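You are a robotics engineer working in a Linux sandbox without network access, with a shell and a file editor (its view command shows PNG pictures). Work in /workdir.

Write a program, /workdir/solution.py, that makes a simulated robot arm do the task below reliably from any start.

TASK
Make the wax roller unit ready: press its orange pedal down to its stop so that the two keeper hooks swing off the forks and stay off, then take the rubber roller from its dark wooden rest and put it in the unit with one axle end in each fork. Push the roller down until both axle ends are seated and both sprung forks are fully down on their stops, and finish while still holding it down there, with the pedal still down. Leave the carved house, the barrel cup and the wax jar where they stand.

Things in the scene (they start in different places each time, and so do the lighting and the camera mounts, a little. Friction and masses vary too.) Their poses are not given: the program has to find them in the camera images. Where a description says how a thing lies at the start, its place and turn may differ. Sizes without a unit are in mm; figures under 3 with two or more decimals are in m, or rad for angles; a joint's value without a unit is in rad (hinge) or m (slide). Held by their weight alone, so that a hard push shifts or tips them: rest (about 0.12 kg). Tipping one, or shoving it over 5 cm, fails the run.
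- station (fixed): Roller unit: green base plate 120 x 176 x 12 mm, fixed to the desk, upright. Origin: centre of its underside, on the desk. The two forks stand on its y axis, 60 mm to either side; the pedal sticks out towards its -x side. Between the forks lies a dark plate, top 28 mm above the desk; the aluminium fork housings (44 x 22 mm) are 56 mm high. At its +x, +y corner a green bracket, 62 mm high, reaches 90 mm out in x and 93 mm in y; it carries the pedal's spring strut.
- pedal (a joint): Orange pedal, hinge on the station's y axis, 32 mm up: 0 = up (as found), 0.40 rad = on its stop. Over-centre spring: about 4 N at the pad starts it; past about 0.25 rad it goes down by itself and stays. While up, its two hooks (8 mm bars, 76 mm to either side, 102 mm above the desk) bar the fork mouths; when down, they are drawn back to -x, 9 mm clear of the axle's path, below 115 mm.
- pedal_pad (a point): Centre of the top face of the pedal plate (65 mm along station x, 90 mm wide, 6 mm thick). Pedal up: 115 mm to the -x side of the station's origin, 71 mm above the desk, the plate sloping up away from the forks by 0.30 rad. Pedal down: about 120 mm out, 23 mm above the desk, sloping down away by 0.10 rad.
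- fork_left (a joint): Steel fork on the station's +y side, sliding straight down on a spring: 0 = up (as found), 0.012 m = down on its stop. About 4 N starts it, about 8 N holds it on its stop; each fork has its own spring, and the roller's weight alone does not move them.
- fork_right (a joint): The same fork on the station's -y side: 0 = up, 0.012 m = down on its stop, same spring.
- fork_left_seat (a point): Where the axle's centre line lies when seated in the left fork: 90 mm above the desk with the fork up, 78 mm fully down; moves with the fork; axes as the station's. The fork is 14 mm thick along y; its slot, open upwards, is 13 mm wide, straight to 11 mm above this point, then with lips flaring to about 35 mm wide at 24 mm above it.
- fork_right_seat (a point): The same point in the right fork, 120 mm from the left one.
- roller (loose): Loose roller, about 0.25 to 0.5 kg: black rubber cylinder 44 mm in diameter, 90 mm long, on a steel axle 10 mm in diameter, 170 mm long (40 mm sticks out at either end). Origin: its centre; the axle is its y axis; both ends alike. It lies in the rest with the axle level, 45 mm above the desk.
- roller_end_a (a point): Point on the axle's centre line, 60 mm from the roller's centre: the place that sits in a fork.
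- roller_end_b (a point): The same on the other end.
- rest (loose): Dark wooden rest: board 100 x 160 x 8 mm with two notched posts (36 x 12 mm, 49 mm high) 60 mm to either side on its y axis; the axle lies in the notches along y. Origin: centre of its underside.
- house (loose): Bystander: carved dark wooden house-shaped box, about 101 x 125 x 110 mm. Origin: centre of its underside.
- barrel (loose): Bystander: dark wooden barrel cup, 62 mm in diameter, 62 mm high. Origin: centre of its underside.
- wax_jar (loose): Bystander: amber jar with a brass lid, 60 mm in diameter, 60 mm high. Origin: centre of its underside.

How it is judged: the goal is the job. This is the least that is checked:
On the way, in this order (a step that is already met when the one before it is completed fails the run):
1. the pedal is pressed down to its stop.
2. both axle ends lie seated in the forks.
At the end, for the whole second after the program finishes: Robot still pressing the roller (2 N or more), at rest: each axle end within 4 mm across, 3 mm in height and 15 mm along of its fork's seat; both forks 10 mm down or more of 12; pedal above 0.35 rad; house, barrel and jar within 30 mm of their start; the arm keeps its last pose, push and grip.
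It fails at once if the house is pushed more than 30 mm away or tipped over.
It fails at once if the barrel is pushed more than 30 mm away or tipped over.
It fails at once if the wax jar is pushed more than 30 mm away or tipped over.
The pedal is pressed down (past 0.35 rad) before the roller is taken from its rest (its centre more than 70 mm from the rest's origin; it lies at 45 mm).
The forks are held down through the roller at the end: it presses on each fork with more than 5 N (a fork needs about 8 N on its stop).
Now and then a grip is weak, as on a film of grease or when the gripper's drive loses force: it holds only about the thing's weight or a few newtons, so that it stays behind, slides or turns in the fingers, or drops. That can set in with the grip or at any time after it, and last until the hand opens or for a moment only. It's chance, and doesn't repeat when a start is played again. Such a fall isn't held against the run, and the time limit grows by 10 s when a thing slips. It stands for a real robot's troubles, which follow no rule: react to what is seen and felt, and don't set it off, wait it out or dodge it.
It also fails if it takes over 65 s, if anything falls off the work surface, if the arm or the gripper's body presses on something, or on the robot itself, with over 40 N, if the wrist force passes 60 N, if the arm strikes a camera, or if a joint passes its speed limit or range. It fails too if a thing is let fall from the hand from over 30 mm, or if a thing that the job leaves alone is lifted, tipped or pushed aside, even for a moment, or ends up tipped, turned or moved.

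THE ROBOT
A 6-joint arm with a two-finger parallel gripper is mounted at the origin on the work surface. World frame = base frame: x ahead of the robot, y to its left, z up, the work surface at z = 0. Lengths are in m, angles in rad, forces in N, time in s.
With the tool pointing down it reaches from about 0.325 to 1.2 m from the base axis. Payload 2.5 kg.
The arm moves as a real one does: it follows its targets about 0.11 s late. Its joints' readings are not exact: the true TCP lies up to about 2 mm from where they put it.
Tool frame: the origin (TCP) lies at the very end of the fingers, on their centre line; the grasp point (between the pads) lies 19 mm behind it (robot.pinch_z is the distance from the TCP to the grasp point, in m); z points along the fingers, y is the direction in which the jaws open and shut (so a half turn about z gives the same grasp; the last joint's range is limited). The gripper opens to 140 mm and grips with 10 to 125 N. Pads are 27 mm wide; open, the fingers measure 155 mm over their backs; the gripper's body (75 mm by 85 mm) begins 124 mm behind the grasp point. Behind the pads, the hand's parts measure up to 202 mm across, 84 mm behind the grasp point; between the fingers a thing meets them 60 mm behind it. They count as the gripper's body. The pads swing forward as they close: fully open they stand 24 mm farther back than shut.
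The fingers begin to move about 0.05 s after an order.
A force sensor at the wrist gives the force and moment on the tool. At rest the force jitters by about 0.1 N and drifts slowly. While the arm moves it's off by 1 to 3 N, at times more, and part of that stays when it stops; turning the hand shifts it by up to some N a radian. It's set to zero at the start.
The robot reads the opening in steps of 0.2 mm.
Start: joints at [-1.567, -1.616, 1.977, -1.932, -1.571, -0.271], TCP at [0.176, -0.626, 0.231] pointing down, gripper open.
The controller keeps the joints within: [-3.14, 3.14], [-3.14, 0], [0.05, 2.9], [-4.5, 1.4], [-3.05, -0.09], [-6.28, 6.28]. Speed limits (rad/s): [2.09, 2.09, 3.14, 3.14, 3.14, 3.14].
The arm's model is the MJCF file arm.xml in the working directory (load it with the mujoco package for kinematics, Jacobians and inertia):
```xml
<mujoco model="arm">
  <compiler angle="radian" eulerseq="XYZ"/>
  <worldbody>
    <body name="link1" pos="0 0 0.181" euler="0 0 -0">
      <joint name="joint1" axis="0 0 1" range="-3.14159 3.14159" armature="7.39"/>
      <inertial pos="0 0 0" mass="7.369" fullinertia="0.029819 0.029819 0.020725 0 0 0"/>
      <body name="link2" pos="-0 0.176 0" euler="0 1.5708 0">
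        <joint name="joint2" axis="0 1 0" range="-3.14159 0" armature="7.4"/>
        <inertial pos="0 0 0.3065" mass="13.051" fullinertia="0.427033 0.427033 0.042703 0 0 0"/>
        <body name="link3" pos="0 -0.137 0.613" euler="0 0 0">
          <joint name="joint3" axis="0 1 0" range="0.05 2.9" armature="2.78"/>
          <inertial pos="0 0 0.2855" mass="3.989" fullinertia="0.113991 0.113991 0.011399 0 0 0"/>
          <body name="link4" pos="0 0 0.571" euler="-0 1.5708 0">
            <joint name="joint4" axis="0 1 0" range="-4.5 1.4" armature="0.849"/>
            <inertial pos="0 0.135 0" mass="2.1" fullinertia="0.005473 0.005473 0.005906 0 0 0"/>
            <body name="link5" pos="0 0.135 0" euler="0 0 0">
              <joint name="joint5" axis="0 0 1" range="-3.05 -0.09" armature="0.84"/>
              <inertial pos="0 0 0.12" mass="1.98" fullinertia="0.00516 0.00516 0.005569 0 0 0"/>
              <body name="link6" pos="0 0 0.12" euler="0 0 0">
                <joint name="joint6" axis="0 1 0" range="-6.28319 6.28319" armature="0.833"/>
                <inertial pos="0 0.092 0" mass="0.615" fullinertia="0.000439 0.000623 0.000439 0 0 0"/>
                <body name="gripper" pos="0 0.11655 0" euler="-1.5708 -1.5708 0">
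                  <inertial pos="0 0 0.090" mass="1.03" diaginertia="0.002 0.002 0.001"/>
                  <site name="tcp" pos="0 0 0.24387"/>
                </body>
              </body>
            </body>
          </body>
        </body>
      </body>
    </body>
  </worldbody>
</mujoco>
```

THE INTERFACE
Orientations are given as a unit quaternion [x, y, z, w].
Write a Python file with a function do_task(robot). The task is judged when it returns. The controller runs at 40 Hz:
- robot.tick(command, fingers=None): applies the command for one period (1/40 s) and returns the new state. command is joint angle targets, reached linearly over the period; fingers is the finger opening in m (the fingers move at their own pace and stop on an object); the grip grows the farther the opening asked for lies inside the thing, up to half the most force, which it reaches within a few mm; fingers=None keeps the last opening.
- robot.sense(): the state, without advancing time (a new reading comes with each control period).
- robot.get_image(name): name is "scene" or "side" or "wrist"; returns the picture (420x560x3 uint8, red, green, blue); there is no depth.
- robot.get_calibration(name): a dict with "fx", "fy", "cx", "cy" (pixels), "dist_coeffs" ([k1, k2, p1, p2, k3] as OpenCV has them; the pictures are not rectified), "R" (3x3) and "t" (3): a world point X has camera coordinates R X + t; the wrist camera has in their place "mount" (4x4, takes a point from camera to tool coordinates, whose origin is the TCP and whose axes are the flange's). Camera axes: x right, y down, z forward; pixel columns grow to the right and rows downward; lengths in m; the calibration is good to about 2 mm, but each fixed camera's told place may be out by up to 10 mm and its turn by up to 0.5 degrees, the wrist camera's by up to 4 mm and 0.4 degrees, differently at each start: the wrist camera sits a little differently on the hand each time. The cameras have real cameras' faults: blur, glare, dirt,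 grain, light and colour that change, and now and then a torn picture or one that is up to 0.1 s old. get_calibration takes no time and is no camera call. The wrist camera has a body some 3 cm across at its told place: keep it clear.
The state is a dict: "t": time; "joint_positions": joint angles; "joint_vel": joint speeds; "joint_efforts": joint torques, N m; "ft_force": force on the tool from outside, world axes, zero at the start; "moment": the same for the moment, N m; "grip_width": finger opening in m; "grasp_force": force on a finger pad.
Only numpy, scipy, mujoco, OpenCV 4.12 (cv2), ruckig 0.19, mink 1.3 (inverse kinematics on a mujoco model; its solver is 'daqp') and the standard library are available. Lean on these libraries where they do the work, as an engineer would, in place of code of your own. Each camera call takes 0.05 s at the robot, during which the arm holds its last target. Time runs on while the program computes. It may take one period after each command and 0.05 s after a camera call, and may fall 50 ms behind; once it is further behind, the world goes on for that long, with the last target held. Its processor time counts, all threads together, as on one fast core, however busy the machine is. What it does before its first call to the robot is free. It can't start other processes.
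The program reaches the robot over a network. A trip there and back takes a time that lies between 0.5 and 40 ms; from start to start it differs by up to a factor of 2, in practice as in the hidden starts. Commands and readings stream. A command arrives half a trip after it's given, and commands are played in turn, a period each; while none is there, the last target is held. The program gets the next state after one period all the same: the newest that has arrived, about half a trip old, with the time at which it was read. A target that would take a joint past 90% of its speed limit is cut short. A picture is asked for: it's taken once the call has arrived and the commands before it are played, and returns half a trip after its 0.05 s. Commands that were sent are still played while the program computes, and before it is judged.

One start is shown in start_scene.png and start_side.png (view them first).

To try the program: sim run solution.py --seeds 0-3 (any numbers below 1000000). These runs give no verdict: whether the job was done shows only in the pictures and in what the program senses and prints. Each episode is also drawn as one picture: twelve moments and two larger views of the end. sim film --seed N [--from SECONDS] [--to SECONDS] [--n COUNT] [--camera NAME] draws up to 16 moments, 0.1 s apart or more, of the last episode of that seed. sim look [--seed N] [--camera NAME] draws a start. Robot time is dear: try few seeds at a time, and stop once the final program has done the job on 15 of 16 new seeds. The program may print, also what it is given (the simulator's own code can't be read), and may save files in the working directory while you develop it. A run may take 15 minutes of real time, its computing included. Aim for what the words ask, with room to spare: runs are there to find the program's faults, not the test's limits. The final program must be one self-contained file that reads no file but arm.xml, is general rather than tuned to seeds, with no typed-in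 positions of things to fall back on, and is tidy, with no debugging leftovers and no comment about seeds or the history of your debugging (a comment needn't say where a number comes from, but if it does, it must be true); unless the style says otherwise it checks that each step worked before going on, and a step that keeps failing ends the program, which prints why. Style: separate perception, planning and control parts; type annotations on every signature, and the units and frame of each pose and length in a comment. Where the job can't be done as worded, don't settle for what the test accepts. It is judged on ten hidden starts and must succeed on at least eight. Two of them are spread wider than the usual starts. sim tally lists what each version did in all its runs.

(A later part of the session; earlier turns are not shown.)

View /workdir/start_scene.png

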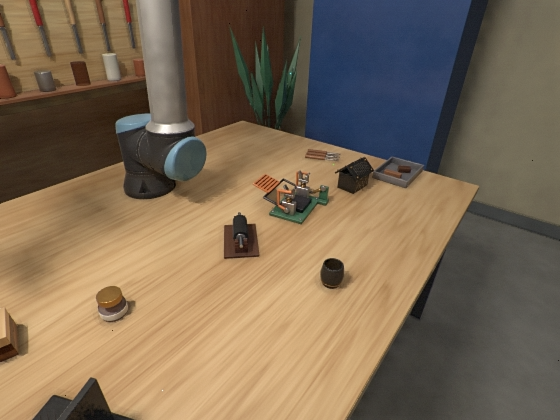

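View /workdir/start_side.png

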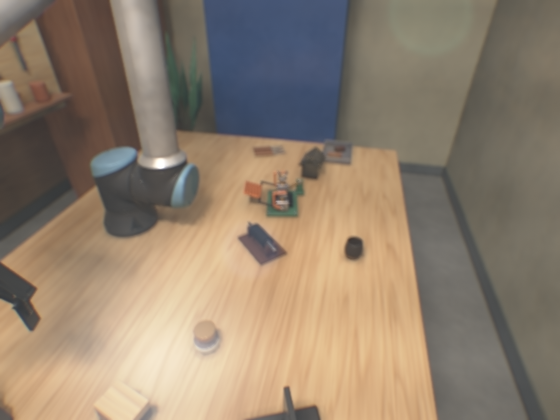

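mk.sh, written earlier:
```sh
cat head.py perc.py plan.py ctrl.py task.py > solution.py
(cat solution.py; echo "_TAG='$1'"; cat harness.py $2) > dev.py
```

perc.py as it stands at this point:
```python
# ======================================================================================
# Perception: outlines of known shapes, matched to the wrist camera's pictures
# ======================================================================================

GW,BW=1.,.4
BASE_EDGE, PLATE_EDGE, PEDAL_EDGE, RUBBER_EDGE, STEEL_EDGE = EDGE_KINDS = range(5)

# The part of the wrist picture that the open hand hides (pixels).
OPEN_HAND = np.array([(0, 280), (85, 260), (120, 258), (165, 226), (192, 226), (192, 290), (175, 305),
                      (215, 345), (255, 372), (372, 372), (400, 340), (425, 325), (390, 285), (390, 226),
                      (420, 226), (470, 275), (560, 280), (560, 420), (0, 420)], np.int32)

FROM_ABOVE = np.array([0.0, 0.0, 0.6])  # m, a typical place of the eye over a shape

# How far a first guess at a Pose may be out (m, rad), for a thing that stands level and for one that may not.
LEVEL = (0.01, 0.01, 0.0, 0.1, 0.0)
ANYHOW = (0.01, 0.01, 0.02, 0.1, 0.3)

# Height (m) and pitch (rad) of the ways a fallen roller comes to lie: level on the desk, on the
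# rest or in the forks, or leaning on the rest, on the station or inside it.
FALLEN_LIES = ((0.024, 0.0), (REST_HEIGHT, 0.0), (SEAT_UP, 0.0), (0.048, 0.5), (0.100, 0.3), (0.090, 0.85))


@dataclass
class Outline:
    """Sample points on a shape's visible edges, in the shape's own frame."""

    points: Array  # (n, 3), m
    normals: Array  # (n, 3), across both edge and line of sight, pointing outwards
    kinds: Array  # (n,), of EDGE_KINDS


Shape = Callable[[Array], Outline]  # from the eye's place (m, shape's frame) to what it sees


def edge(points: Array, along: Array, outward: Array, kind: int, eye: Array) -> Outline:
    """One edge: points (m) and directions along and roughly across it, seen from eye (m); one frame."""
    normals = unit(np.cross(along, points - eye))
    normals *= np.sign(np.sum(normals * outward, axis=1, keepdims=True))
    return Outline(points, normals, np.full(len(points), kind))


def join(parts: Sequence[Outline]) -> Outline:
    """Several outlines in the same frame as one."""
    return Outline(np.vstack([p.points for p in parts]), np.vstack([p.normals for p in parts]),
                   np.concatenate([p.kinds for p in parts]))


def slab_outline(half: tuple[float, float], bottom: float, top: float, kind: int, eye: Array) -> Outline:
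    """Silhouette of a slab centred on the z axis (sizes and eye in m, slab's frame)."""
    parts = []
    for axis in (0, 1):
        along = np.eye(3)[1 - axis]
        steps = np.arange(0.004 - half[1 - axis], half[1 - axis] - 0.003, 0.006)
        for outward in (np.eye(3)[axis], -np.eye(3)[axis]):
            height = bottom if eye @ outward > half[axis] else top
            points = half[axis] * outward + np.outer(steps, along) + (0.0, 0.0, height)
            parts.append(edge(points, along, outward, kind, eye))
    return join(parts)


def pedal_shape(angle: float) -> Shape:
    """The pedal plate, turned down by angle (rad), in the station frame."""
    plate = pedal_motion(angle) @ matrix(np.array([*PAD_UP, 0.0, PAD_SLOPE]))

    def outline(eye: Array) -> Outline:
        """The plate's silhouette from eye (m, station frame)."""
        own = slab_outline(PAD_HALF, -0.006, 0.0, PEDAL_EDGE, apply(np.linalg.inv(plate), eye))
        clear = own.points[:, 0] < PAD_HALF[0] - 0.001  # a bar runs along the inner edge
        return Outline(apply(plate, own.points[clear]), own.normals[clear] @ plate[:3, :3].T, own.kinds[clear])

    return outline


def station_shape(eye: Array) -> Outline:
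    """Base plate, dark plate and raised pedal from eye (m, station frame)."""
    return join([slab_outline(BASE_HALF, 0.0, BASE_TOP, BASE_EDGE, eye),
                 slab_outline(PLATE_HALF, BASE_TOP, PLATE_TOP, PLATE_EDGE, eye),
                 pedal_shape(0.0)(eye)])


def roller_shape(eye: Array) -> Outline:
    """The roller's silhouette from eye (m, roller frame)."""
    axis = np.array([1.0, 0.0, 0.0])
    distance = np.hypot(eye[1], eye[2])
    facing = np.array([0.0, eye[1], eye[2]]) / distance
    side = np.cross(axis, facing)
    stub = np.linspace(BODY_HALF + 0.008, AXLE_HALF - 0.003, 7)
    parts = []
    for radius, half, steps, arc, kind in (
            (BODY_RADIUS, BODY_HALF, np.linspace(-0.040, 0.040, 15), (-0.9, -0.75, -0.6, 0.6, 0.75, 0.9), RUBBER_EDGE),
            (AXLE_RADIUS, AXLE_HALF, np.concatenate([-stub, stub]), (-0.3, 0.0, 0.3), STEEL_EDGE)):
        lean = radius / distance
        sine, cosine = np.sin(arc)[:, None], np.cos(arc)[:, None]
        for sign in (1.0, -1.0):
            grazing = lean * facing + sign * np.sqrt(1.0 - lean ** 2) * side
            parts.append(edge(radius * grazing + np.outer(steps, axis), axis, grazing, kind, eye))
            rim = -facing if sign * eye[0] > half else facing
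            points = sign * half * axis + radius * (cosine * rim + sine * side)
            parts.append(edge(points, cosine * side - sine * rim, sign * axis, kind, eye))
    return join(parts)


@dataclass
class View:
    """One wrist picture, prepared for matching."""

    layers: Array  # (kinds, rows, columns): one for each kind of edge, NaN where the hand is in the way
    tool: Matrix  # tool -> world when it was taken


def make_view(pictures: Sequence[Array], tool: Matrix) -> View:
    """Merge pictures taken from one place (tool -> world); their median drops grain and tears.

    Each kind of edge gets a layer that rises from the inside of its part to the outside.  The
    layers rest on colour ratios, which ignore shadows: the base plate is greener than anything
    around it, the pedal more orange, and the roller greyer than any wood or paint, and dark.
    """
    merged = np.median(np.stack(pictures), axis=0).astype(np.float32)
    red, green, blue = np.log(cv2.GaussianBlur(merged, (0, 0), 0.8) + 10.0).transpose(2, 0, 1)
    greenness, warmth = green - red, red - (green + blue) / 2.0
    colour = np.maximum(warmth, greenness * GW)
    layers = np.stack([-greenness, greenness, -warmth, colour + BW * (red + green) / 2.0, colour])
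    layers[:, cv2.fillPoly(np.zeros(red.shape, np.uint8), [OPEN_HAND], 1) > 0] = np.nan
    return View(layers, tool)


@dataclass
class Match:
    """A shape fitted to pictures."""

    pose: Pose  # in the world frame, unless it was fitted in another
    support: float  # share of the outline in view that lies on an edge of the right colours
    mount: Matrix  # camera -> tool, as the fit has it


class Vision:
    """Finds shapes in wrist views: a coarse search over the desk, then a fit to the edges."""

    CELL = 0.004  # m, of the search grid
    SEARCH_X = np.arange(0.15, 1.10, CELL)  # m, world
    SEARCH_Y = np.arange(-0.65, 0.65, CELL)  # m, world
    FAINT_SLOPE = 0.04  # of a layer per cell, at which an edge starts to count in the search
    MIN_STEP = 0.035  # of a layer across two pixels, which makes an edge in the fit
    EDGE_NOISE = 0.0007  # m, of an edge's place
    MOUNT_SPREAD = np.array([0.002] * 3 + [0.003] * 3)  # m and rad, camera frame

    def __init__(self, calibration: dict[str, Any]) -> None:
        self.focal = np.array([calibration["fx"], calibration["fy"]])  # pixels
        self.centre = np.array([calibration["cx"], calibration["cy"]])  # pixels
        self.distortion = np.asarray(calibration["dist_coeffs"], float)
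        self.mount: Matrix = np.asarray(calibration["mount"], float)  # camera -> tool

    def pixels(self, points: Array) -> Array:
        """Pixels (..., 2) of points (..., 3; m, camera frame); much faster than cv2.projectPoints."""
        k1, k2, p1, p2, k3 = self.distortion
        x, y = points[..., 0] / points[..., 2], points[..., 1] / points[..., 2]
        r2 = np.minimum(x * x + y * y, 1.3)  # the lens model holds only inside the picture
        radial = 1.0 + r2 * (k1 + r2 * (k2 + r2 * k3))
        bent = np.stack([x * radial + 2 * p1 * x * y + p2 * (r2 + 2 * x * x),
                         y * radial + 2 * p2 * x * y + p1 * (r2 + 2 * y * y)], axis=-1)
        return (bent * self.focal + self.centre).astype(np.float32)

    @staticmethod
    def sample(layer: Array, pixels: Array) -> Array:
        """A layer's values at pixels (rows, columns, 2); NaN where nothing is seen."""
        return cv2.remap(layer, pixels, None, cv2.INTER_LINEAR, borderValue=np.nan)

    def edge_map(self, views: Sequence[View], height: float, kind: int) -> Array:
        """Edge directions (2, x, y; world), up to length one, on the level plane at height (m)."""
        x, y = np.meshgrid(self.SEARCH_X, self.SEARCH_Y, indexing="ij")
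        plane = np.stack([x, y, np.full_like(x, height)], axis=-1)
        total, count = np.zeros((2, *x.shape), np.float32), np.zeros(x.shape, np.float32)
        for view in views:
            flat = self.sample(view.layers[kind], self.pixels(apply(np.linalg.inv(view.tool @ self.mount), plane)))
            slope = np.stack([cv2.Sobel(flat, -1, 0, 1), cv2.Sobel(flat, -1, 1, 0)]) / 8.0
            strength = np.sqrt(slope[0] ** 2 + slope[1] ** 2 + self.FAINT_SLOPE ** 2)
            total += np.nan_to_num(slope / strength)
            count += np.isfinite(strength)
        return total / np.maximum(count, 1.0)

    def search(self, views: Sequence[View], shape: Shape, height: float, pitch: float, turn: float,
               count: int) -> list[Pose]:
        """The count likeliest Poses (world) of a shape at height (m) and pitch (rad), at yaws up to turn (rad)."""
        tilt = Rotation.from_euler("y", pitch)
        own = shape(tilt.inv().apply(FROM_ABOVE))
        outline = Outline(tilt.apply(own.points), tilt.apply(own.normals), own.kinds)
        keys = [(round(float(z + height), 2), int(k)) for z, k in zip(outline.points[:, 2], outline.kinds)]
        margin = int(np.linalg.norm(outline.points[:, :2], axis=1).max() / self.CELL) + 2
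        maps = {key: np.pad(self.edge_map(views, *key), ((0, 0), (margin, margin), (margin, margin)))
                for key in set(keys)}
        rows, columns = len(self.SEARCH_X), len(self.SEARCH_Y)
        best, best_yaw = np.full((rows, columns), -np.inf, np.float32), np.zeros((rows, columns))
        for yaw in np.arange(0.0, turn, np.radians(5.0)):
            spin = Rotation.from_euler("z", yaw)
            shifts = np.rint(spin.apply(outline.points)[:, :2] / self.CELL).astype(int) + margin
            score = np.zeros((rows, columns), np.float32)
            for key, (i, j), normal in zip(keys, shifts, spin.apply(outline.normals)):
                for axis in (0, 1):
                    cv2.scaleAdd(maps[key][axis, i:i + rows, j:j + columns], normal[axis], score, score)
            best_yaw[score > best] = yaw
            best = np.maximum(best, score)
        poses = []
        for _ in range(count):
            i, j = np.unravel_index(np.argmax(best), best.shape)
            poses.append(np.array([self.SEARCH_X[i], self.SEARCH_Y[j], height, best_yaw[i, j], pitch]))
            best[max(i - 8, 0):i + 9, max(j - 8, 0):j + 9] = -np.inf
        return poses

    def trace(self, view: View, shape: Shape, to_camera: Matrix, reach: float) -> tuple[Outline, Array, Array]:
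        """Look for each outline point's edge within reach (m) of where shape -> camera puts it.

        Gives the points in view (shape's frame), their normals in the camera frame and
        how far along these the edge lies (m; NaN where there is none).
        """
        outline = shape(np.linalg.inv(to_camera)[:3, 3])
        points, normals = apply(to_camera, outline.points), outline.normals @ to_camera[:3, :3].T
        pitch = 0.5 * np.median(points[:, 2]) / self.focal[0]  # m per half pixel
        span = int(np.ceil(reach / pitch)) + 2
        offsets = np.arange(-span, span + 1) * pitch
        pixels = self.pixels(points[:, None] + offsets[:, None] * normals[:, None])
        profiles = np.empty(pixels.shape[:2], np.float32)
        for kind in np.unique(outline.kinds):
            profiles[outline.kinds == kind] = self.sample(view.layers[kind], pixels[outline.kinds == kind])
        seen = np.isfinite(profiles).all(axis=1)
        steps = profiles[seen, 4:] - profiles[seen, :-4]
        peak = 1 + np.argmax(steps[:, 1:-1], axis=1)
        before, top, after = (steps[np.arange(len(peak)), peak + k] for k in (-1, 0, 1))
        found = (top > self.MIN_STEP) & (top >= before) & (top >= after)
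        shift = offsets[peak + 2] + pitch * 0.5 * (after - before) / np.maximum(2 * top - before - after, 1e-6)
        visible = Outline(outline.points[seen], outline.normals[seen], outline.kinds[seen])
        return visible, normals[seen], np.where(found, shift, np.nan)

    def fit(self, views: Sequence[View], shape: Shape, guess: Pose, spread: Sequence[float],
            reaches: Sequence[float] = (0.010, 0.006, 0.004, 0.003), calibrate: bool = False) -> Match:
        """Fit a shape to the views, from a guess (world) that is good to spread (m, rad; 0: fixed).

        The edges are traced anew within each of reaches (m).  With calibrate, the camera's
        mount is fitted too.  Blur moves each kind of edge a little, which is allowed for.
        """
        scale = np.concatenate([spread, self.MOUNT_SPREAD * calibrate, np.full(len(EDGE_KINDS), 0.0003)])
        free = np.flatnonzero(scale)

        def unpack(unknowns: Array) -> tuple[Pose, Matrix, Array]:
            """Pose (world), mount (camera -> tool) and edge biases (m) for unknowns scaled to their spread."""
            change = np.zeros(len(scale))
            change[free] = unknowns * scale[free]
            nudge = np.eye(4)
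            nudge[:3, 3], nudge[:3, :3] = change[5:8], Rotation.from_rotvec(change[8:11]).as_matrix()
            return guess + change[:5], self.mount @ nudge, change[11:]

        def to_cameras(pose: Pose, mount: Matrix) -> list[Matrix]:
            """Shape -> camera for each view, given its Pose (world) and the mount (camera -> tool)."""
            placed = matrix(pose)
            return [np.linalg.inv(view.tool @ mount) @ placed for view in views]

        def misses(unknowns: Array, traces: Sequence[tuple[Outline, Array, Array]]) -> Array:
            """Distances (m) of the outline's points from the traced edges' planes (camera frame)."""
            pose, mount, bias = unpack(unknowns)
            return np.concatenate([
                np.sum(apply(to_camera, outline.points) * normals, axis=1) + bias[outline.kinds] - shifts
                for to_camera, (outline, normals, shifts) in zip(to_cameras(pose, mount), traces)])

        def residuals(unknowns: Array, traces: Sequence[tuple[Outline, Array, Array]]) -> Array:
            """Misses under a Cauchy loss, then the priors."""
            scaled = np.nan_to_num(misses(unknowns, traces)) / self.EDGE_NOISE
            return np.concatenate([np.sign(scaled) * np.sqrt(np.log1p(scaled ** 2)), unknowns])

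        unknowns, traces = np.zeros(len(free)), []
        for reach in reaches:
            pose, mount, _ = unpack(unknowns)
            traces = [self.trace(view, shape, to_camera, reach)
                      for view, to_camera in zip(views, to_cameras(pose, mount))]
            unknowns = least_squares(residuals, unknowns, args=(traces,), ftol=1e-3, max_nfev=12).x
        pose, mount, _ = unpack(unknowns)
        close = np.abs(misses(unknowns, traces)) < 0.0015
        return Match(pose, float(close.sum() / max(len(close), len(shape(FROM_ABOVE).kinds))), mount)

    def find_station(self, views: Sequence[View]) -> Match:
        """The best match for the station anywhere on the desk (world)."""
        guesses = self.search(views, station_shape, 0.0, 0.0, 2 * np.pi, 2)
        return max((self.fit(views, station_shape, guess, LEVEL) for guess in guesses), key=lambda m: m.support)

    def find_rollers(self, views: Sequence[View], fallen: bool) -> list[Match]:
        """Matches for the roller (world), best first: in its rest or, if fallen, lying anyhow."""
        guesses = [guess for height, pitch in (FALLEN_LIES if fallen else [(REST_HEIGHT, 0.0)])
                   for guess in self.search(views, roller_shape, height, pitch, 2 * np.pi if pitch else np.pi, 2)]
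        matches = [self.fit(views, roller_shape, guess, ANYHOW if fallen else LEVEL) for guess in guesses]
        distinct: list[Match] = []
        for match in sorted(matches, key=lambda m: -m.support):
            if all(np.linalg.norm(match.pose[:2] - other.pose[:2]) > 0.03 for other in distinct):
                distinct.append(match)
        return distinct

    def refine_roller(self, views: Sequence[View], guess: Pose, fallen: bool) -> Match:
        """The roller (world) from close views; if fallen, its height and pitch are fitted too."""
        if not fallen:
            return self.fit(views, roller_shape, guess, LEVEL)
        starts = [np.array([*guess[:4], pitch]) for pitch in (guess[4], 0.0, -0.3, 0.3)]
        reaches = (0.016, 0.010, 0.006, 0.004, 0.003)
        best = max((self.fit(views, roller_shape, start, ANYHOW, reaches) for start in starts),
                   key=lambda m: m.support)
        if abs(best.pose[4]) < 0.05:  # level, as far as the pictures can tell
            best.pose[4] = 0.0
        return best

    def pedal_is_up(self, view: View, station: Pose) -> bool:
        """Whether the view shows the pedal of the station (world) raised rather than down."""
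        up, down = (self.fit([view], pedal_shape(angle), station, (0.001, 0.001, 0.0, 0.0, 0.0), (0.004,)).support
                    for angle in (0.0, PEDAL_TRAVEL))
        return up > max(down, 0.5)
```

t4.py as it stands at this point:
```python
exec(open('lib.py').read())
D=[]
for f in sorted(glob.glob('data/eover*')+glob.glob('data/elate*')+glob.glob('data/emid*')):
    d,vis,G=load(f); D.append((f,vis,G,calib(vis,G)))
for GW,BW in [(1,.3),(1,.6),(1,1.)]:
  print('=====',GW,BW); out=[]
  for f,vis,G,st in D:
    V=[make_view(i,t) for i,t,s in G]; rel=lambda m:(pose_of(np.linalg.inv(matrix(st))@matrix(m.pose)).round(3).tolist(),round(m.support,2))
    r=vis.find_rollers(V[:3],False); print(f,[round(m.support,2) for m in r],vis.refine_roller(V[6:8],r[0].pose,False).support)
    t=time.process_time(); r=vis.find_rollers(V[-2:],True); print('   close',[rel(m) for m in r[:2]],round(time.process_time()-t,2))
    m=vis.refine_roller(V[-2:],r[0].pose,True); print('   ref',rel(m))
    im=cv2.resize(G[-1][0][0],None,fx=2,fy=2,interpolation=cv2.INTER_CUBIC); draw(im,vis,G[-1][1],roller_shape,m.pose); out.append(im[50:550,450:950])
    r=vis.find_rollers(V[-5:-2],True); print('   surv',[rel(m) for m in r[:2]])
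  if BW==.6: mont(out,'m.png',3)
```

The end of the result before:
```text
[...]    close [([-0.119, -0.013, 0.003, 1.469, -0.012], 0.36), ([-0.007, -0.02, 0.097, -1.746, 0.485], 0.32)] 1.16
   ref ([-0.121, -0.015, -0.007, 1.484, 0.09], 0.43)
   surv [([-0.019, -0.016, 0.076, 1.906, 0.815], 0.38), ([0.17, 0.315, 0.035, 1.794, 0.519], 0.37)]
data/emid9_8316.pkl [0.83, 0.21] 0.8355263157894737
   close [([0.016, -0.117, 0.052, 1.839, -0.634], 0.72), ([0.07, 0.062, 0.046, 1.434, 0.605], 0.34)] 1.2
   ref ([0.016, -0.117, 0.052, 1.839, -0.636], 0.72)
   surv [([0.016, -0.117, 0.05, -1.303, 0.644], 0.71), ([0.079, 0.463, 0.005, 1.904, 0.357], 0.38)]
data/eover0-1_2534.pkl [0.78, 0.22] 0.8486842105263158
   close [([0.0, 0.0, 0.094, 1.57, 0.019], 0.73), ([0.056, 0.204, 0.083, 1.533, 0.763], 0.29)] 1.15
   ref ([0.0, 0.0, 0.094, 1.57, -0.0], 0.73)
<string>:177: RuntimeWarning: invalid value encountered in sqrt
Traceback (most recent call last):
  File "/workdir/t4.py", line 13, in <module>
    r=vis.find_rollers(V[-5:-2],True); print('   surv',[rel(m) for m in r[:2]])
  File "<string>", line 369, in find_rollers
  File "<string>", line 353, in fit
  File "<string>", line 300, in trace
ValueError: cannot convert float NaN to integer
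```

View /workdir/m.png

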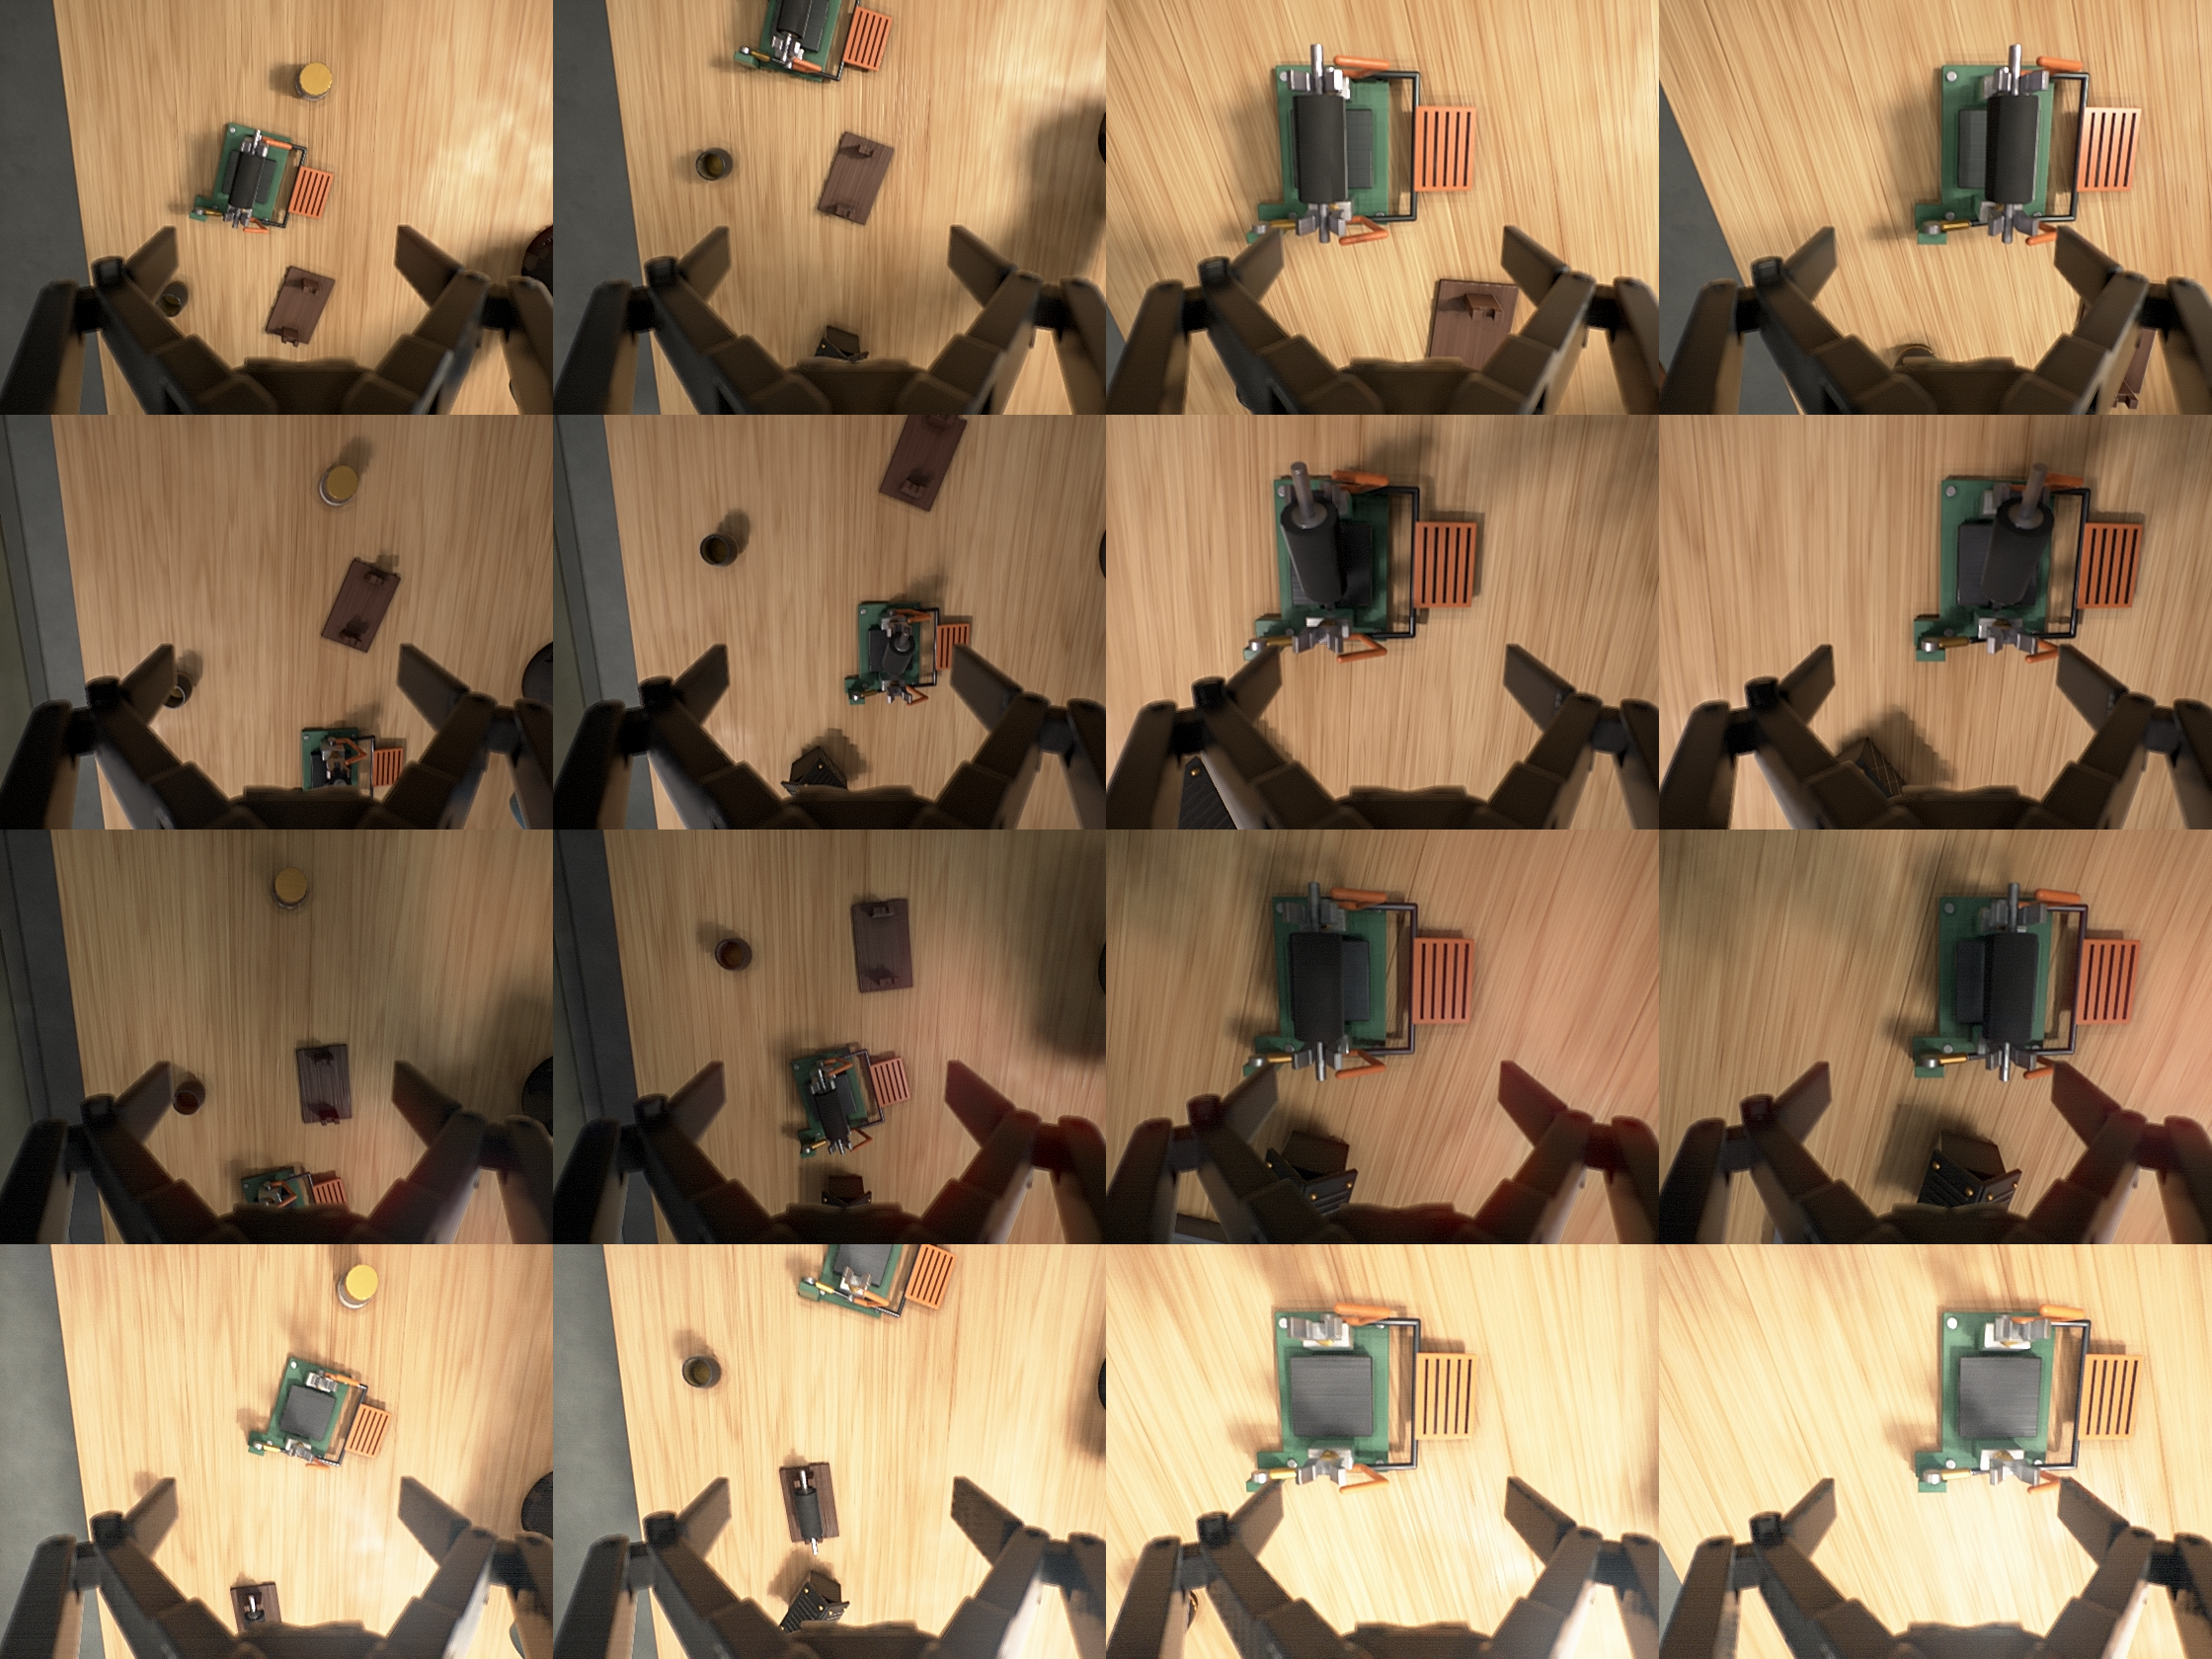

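```bash
cd /workdir; python - <<'E'
s=open('perc.py').read()
s=s.replace("lean = radius / distance","lean = min(radius / distance, 0.99)")
s=s.replace("(0.090, 0.85))","(0.092, 0.75), (0.097, 0.95))")
s=s.replace("""            if all(np.linalg.norm(match.pose[:2] - other.pose[:2]) > 0.03 for other in distinct):
""","""            apart = all(np.linalg.norm(match.pose[:2] - other.pose[:2]) > 0.03 for other in distinct)
            if apart and match.pose[2] > BODY_RADIUS - 0.015:
""")
open('perc.py','w').write(s)
E
sh mk.sh x; python t4.py
```

View /workdir/m.png

```text
===== 1 0.3
data/elate3-4_1910.pkl [0.77, 0.2] 0.8947368421052632
   close [([0.001, -0.005, 0.093, 1.569, 0.011], 0.69), ([0.038, -0.041, 0.01, 1.584, 0.013], 0.38)] 1.37
   ref ([0.001, -0.005, 0.093, 1.569, -0.0], 0.7)
   surv [([0.002, -0.003, 0.081, 1.56, 0.019], 0.6), ([0.034, -0.047, 0.051, 1.547, 0.164], 0.46)]
data/elate3-4_8677.pkl [0.84, 0.17] 0.9210526315789473
   close [([0.0, -0.01, 0.098, 1.598, 0.775], 0.39), ([-0.022, 0.05, 0.092, 2.468, 1.046], 0.37)] 1.38
   ref ([0.002, -0.02, 0.126, 1.527, 0.356], 0.42)
   surv [([0.143, 0.312, 0.108, 1.526, 0.945], 0.46), ([0.184, 0.236, 0.093, 0.855, 0.932], 0.35)]
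data/emid9_8316.pkl [0.83, 0.21] 0.8355263157894737
   close [([0.016, -0.117, 0.052, 1.839, -0.634], 0.72), ([0.228, -0.156, 0.116, -0.277, 1.005], 0.46)] 1.37
   ref ([0.016, -0.117, 0.052, 1.839, -0.636], 0.72)
   surv [([0.016, -0.117, 0.05, -1.303, 0.644], 0.71), ([0.234, -0.153, 0.136, -0.427, 1.136], 0.52)]
data/eover0-1_2534.pkl [0.78, 0.22] 0.8486842105263158
   close [([0.0, 0.0, 0.094, 1.57, 0.019], 0.73), ([0.049, 0.174, 0.107, 1.485, 0.985], 0.5)] 1.33
   ref ([0.0, 0.0, 0.094, 1.57, -0.0], 0.73)
   surv [([-0.0, 0.0, 0.089, 1.571, -0.012], 0.55), ([0.065, 0.263, 0.039, 1.316, 0.49], 0.45)]
data/eover0-1_5413.pkl [0.79, 0.37] 0.7960526315789473
   close [([0.014, -0.062, 0.034, -3.078, 0.454], 0.42), ([0.021, -0.004, 0.026, 1.646, -0.227], 0.36)] 1.35
   ref ([0.012, -0.064, 0.013, -3.093, 0.357], 0.46)
   surv [([-0.041, 0.467, 0.048, 1.997, -0.024], 0.81), ([0.04, -0.043, 0.03, 1.595, -0.008], 0.46)]
===== 1 0.6
data/elate3-4_1910.pkl [0.82, 0.2] 0.8421052631578947
   close [([0.001, -0.005, 0.092, 1.572, 0.01], 0.79), ([-0.089, 0.006, 0.022, 1.585, 0.042], 0.52)] 1.35
   ref ([0.001, -0.005, 0.092, 1.572, -0.0], 0.79)
   surv [([0.001, -0.004, 0.089, 1.565, 0.038], 0.7), ([-0.251, 0.638, 0.067, 1.526, 0.312], 0.52)]
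data/elate3-4_8677.pkl [0.82, 0.34] 0.9539473684210527
   close [([0.017, 0.059, 0.053, 0.129, 0.562], 0.43), ([0.002, 0.013, 0.093, 1.217, 0.574], 0.39)] 1.37
   ref ([0.017, 0.059, 0.052, 0.129, 0.564], 0.43)
   surv [([0.124, 0.319, 0.075, 1.181, 0.77], 0.53), ([0.17, 0.285, 0.081, 2.224, 0.297], 0.43)]
data/emid9_8316.pkl [0.74, 0.19] 0.8355263157894737
   close [([0.016, -0.117, 0.052, 1.838, -0.639], 0.74), ([0.084, 0.037, 0.093, 1.576, 1.003], 0.47)] 1.34
   ref ([0.016, -0.117, 0.052, 1.838, -0.642], 0.74)
   surv [([0.016, -0.117, 0.051, 1.839, -0.651], 0.74), ([0.231, -0.153, 0.142, -0.272, 1.125], 0.54)]
data/eover0-1_2534.pkl [0.78, 0.26] 0.8421052631578947
   close [([0.0, -0.0, 0.094, 1.569, 0.018], 0.75), ([0.056, 0.171, 0.103, 1.679, 0.88], 0.59)] 1.4
   ref ([0.0, -0.0, 0.094, 1.569, -0.0], 0.74)
   surv [([0.001, -0.0, 0.088, 1.568, -0.011], 0.68), ([0.048, 0.207, 0.156, 1.313, 0.547], 0.64)]
data/eover0-1_5413.pkl [0.7, 0.41] 0.7894736842105263
   close [([-0.092, 0.006, 0.017, 1.571, -0.094], 0.52), ([0.014, -0.063, 0.027, -3.084, 0.413], 0.45)] 1.46
   ref ([-0.092, 0.007, 0.015, 1.591, 0.139], 0.55)
   surv [([-0.041, 0.467, 0.048, 1.995, -0.026], 0.75), ([-0.083, 0.655, 0.125, 1.421, 0.524], 0.53)]
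===== 1 1.0
data/elate3-4_1910.pkl [0.81, 0.23] 0.8486842105263158
   close [([0.001, -0.005, 0.092, 1.573, 0.012], 0.81), ([-0.09, 0.005, 0.021, 1.574, 0.018], 0.59)] 1.42
   ref ([0.001, -0.005, 0.092, 1.573, -0.0], 0.8)
   surv [([0.001, -0.004, 0.09, 1.565, 0.038], 0.7), ([-0.091, 0.008, 0.024, 1.579, 0.159], 0.54)]
data/elate3-4_8677.pkl [0.81, 0.34] 0.9342105263157895
   close [([0.017, 0.059, 0.052, 0.13, 0.564], 0.45), ([-0.121, -0.008, 0.022, 1.504, -0.281], 0.41)] 1.43
   ref ([0.017, 0.06, 0.052, 0.129, 0.565], 0.48)
   surv [([0.124, 0.319, 0.075, 1.185, 0.77], 0.54), ([-0.017, -0.003, 0.042, 1.695, 0.502], 0.38)]
data/emid9_8316.pkl [0.71, 0.19] 0.8289473684210527
   close [([0.016, -0.117, 0.052, 1.838, -0.641], 0.74), ([0.232, -0.152, 0.109, -0.316, 0.895], 0.5)] 1.4
   ref ([0.016, -0.117, 0.052, 1.838, -0.643], 0.74)
   surv [([0.016, -0.117, 0.051, 1.839, -0.648], 0.74), ([0.231, -0.153, 0.142, -0.265, 1.124], 0.55)]
data/eover0-1_2534.pkl [0.78, 0.29] 0.8421052631578947
   close [([0.0, -0.0, 0.094, 1.569, 0.013], 0.77), ([0.056, 0.173, 0.1, 1.68, 0.879], 0.53)] 1.47
   ref ([0.0, -0.0, 0.094, 1.569, -0.0], 0.76)
   surv [([0.001, -0.0, 0.088, 1.568, -0.004], 0.7), ([0.059, 0.242, 0.089, 1.3, 0.564], 0.61)]
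data/eover0-1_5413.pkl [0.68, 0.32] 0.7368421052631579
   close [([-0.092, 0.006, 0.016, 1.569, -0.097], 0.52), ([0.012, -0.064, 0.016, -3.095, 0.365], 0.49)] 1.53
   ref ([-0.092, 0.008, 0.015, 1.595, 0.145], 0.57)
   surv [([-0.041, 0.465, 0.054, 1.992, 0.002], 0.73), ([-0.092, -0.015, 0.019, 1.58, 0.026], 0.57)]
```

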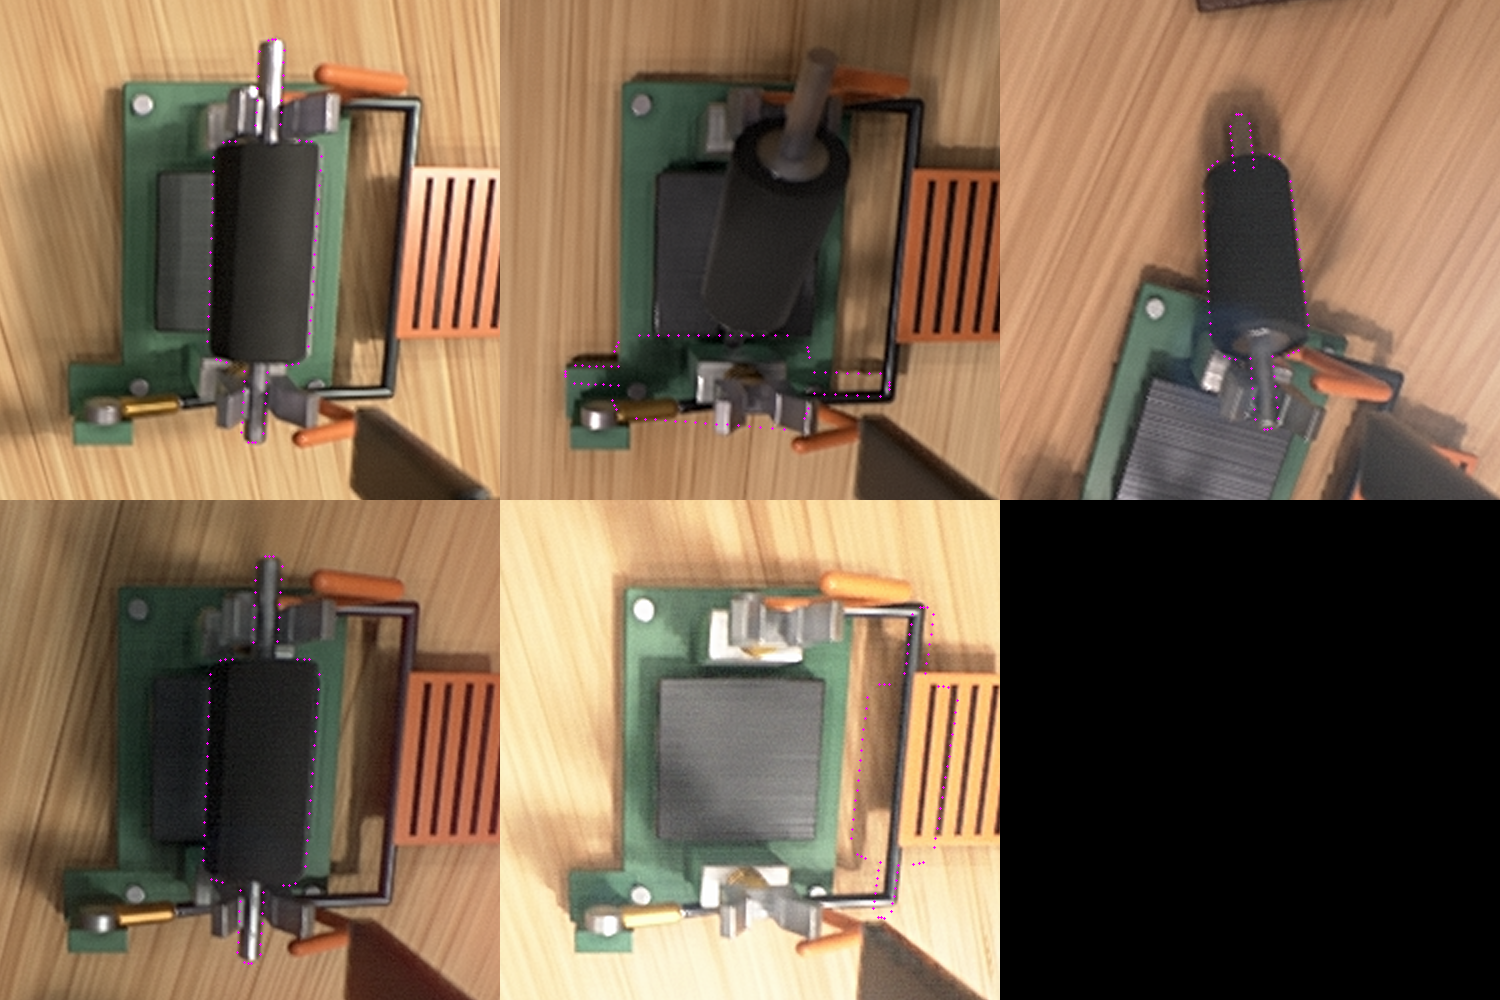

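```bash
cd /workdir; cat > t5.py <<'E'
exec(open('lib.py').read())
GW,BW=1,.4
def parts(vis,V,m):
    r=[]
    T=[vis.trace(v,roller_shape,np.linalg.inv(v.tool@vis.mount)@matrix(m.pose),.003) for v in V]
    P=np.vstack([t[0].points for t in T]); k=np.concatenate([t[0].kinds for t in T]); s=np.concatenate([t[2] for t in T]); ok=abs(s)<.0015
    N=np.vstack([t[0].normals for t in T]); end=abs(N[:,0])>.3
    # interior
    I=[]
    for v in V:
        tc=np.linalg.inv(v.tool@vis.mount)@matrix(m.pose)
        g=np.array([[x,y,0.012] for x in np.linspace(-.03,.03,9) for y in (-.01,0,.01)])
        I.append(vis.sample(v.layers[STEEL_EDGE],vis.pixels(apply(tc,g))[None])[0])
    I=np.concatenate(I)
    return np.array([ok[(k==3)&~end].mean(),ok[(k==3)&end].mean(),ok[(k==4)&(P[:,0]>0)].mean(),ok[(k==4)&(P[:,0]<0)].mean(),np.nanmedian(I),np.nanpercentile(I,85)]).round(2)
for f in sorted(glob.glob('data/eover*')+glob.glob('data/elate*')+glob.glob('data/emid*')+glob.glob('data/elift*')):
    d,vis,G=load(f); st=calib(vis,G)
    V=[make_view(i,t) for i,t,s in G]; rel=lambda m:(pose_of(np.linalg.inv(matrix(st))@matrix(m.pose)).round(3).tolist(),round(m.support,2))
    print(f)
    for r in vis.find_rollers(V[-2:],True)[:4]:
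        m=vis.refine_roller(V[-2:],r.pose,True); print('  ',rel(r)[1],rel(m),parts(vis,V[-2:],m))
    if '8677' in f:
        R=[vis.fit(V[-2:],roller_shape,pose_of(matrix(st)@matrix(np.array([0,y,z,np.pi/2,p]))),ANYHOW) for y in (-.02,-.01,0) for z in (.09,.1,.11) for p in (.6,.75,.9)]
        R.sort(key=lambda m:-m.support)
        for m in R[:5]: print('   ms',rel(m),parts(vis,V[-2:],m))
        o=[]
        for j in (-2,-1):
            im=cv2.resize(G[j][0][0],None,fx=2,fy=2,interpolation=cv2.INTER_CUBIC); draw(im,vis,G[j][1],roller_shape,R[0].pose); o.append(im[50:550,250:950])
            o.append(np.dstack([cv2.resize(np.nan_to_num(V[j].layers[3]-1.2)*150,None,fx=2,fy=2).clip(0,255).astype('u1')[50:550,250:950]]*3))
        mont(o,'m.png',2)
E
python t5.py 2>&1 | grep -v -i warn
```

View /workdir/m.png

```text
  return np.array([ok[(k==3)&~end].mean(),ok[(k==3)&end].mean(),ok[(k==4)&(P[:,0]>0)].mean(),ok[(k==4)&(P[:,0]<0)].mean(),np.nanmedian(I),np.nanpercentile(I,85)]).round(2)
  ret = ret.dtype.type(ret / rcount)
data/elate3-4_1910.pkl
   0.72 ([0.001, -0.005, 0.093, 1.57, -0.0], 0.72) [0.85 0.88 0.35 0.56 0.08 0.09]
   0.39 ([0.038, -0.041, 0.01, 1.587, -0.0], 0.39) [0.58 0.46 0.29 0.03 0.12 0.25]
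   0.34 ([-0.133, 0.191, 0.046, 1.605, 0.45], 0.38) [0.56 0.2  0.18 0.18 0.41 0.42]
   0.32 ([0.001, 0.029, 0.091, 1.811, 0.653], 0.38) [0.43 0.12 0.44 0.26 0.08 0.12]
data/elate3-4_8677.pkl
   0.41 ([0.003, -0.02, 0.125, 1.485, 0.322], 0.44) [0.55 0.5  0.15 0.25 0.07 0.1 ]
   0.41 ([0.049, 0.064, 0.08, 0.567, 1.015], 0.41) [0.38 0.12 0.41 0.48 0.31 0.48]
   0.36 ([0.017, 0.059, 0.052, 0.126, 0.557], 0.37) [0.29 0.27 0.44 0.52 0.11 0.27]
   0.34 ([-0.027, 0.01, 0.048, 1.359, 0.114], 0.34) [0.22 0.46 0.29 0.41 0.07 0.23]
   ms ([-0.0, -0.012, 0.094, 1.576, 0.755], 0.55) [0.52 0.58 0.26 0.38 0.07 0.07]
   ms ([-0.0, -0.012, 0.093, 1.577, 0.756], 0.54) [0.6  0.62 0.21 0.35 0.07 0.07]
   ms ([-0.0, -0.012, 0.094, 1.575, 0.756], 0.54) [0.45 0.58 0.26 0.38 0.07 0.07]
   ms ([-0.001, -0.012, 0.092, 1.589, 0.794], 0.49) [0.67 0.67 0.06 0.5  0.07 0.07]
   ms ([-0.0, -0.012, 0.093, 1.58, 0.769], 0.49) [0.6  0.67 0.15 0.38 0.07 0.07]
data/elift8_0522.pkl
   0.91 ([0.193, 0.342, 0.047, 1.35, -0.0], 0.91) [1.   0.62 0.88 0.82 0.06 0.07]
   0.28 ([0.194, 0.321, 0.095, 1.34, 0.16], 0.36) [0.45 0.38 0.41 0.12 0.07 0.39]
   0.19 ([0.206, 0.375, 0.039, 1.039, -0.0], 0.22) [0.22 0.23 0.06 0.26 0.07 0.38]
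data/emid9_8316.pkl
   0.74 ([0.016, -0.117, 0.052, -1.303, 0.638], 0.74) [0.92 0.42 0.74 0.12 0.01 0.01]
   0.46 ([0.003, 0.042, 0.119, 1.615, 0.906], 0.47) [0.5  0.5  0.35 0.35 0.27 0.31]
   0.43 ([0.217, -0.156, 0.15, -0.252, 0.848], 0.29) [0.46  nan 0.   0.71 0.26 0.39]
   0.36 ([0.07, 0.06, 0.047, 1.435, 0.602], 0.33) [0.26 0.5  0.59 0.18 0.12 0.28]
data/eover0-1_2534.pkl
   0.74 ([0.0, -0.0, 0.094, 1.57, -0.0], 0.74) [0.88 0.58 0.47 0.41 0.02 0.03]
   0.53 ([0.054, 0.169, 0.114, 1.801, 0.971], 0.38) [0.44  nan 0.06 0.47 0.07 0.09]
   0.5 ([-0.092, -0.009, 0.017, 1.566, -0.096], 0.54) [0.77 0.33 0.52 0.21 0.64 0.71]
   0.29 ([0.039, 0.056, 0.036, -0.072, 0.196], 0.32) [0.28 0.5  0.   0.59 0.2  0.31]
data/eover0-1_5413.pkl
   0.44 ([0.012, -0.064, 0.013, -3.093, 0.361], 0.47) [0.78 0.58 0.24 0.   0.11 0.19]
   0.36 ([0.021, -0.004, 0.027, 1.646, -0.234], 0.38) [0.4  0.62 0.35 0.21 0.03 0.04]
   0.33 ([-0.109, 0.104, 0.047, 1.918, -0.364], 0.31) [0.38 0.06 0.29 0.32 0.13 0.16]
   0.29 ([-0.024, 0.055, 0.077, 2.519, 0.916], 0.32) [0.3  0.   0.48 0.32 0.16 0.3 ]
```

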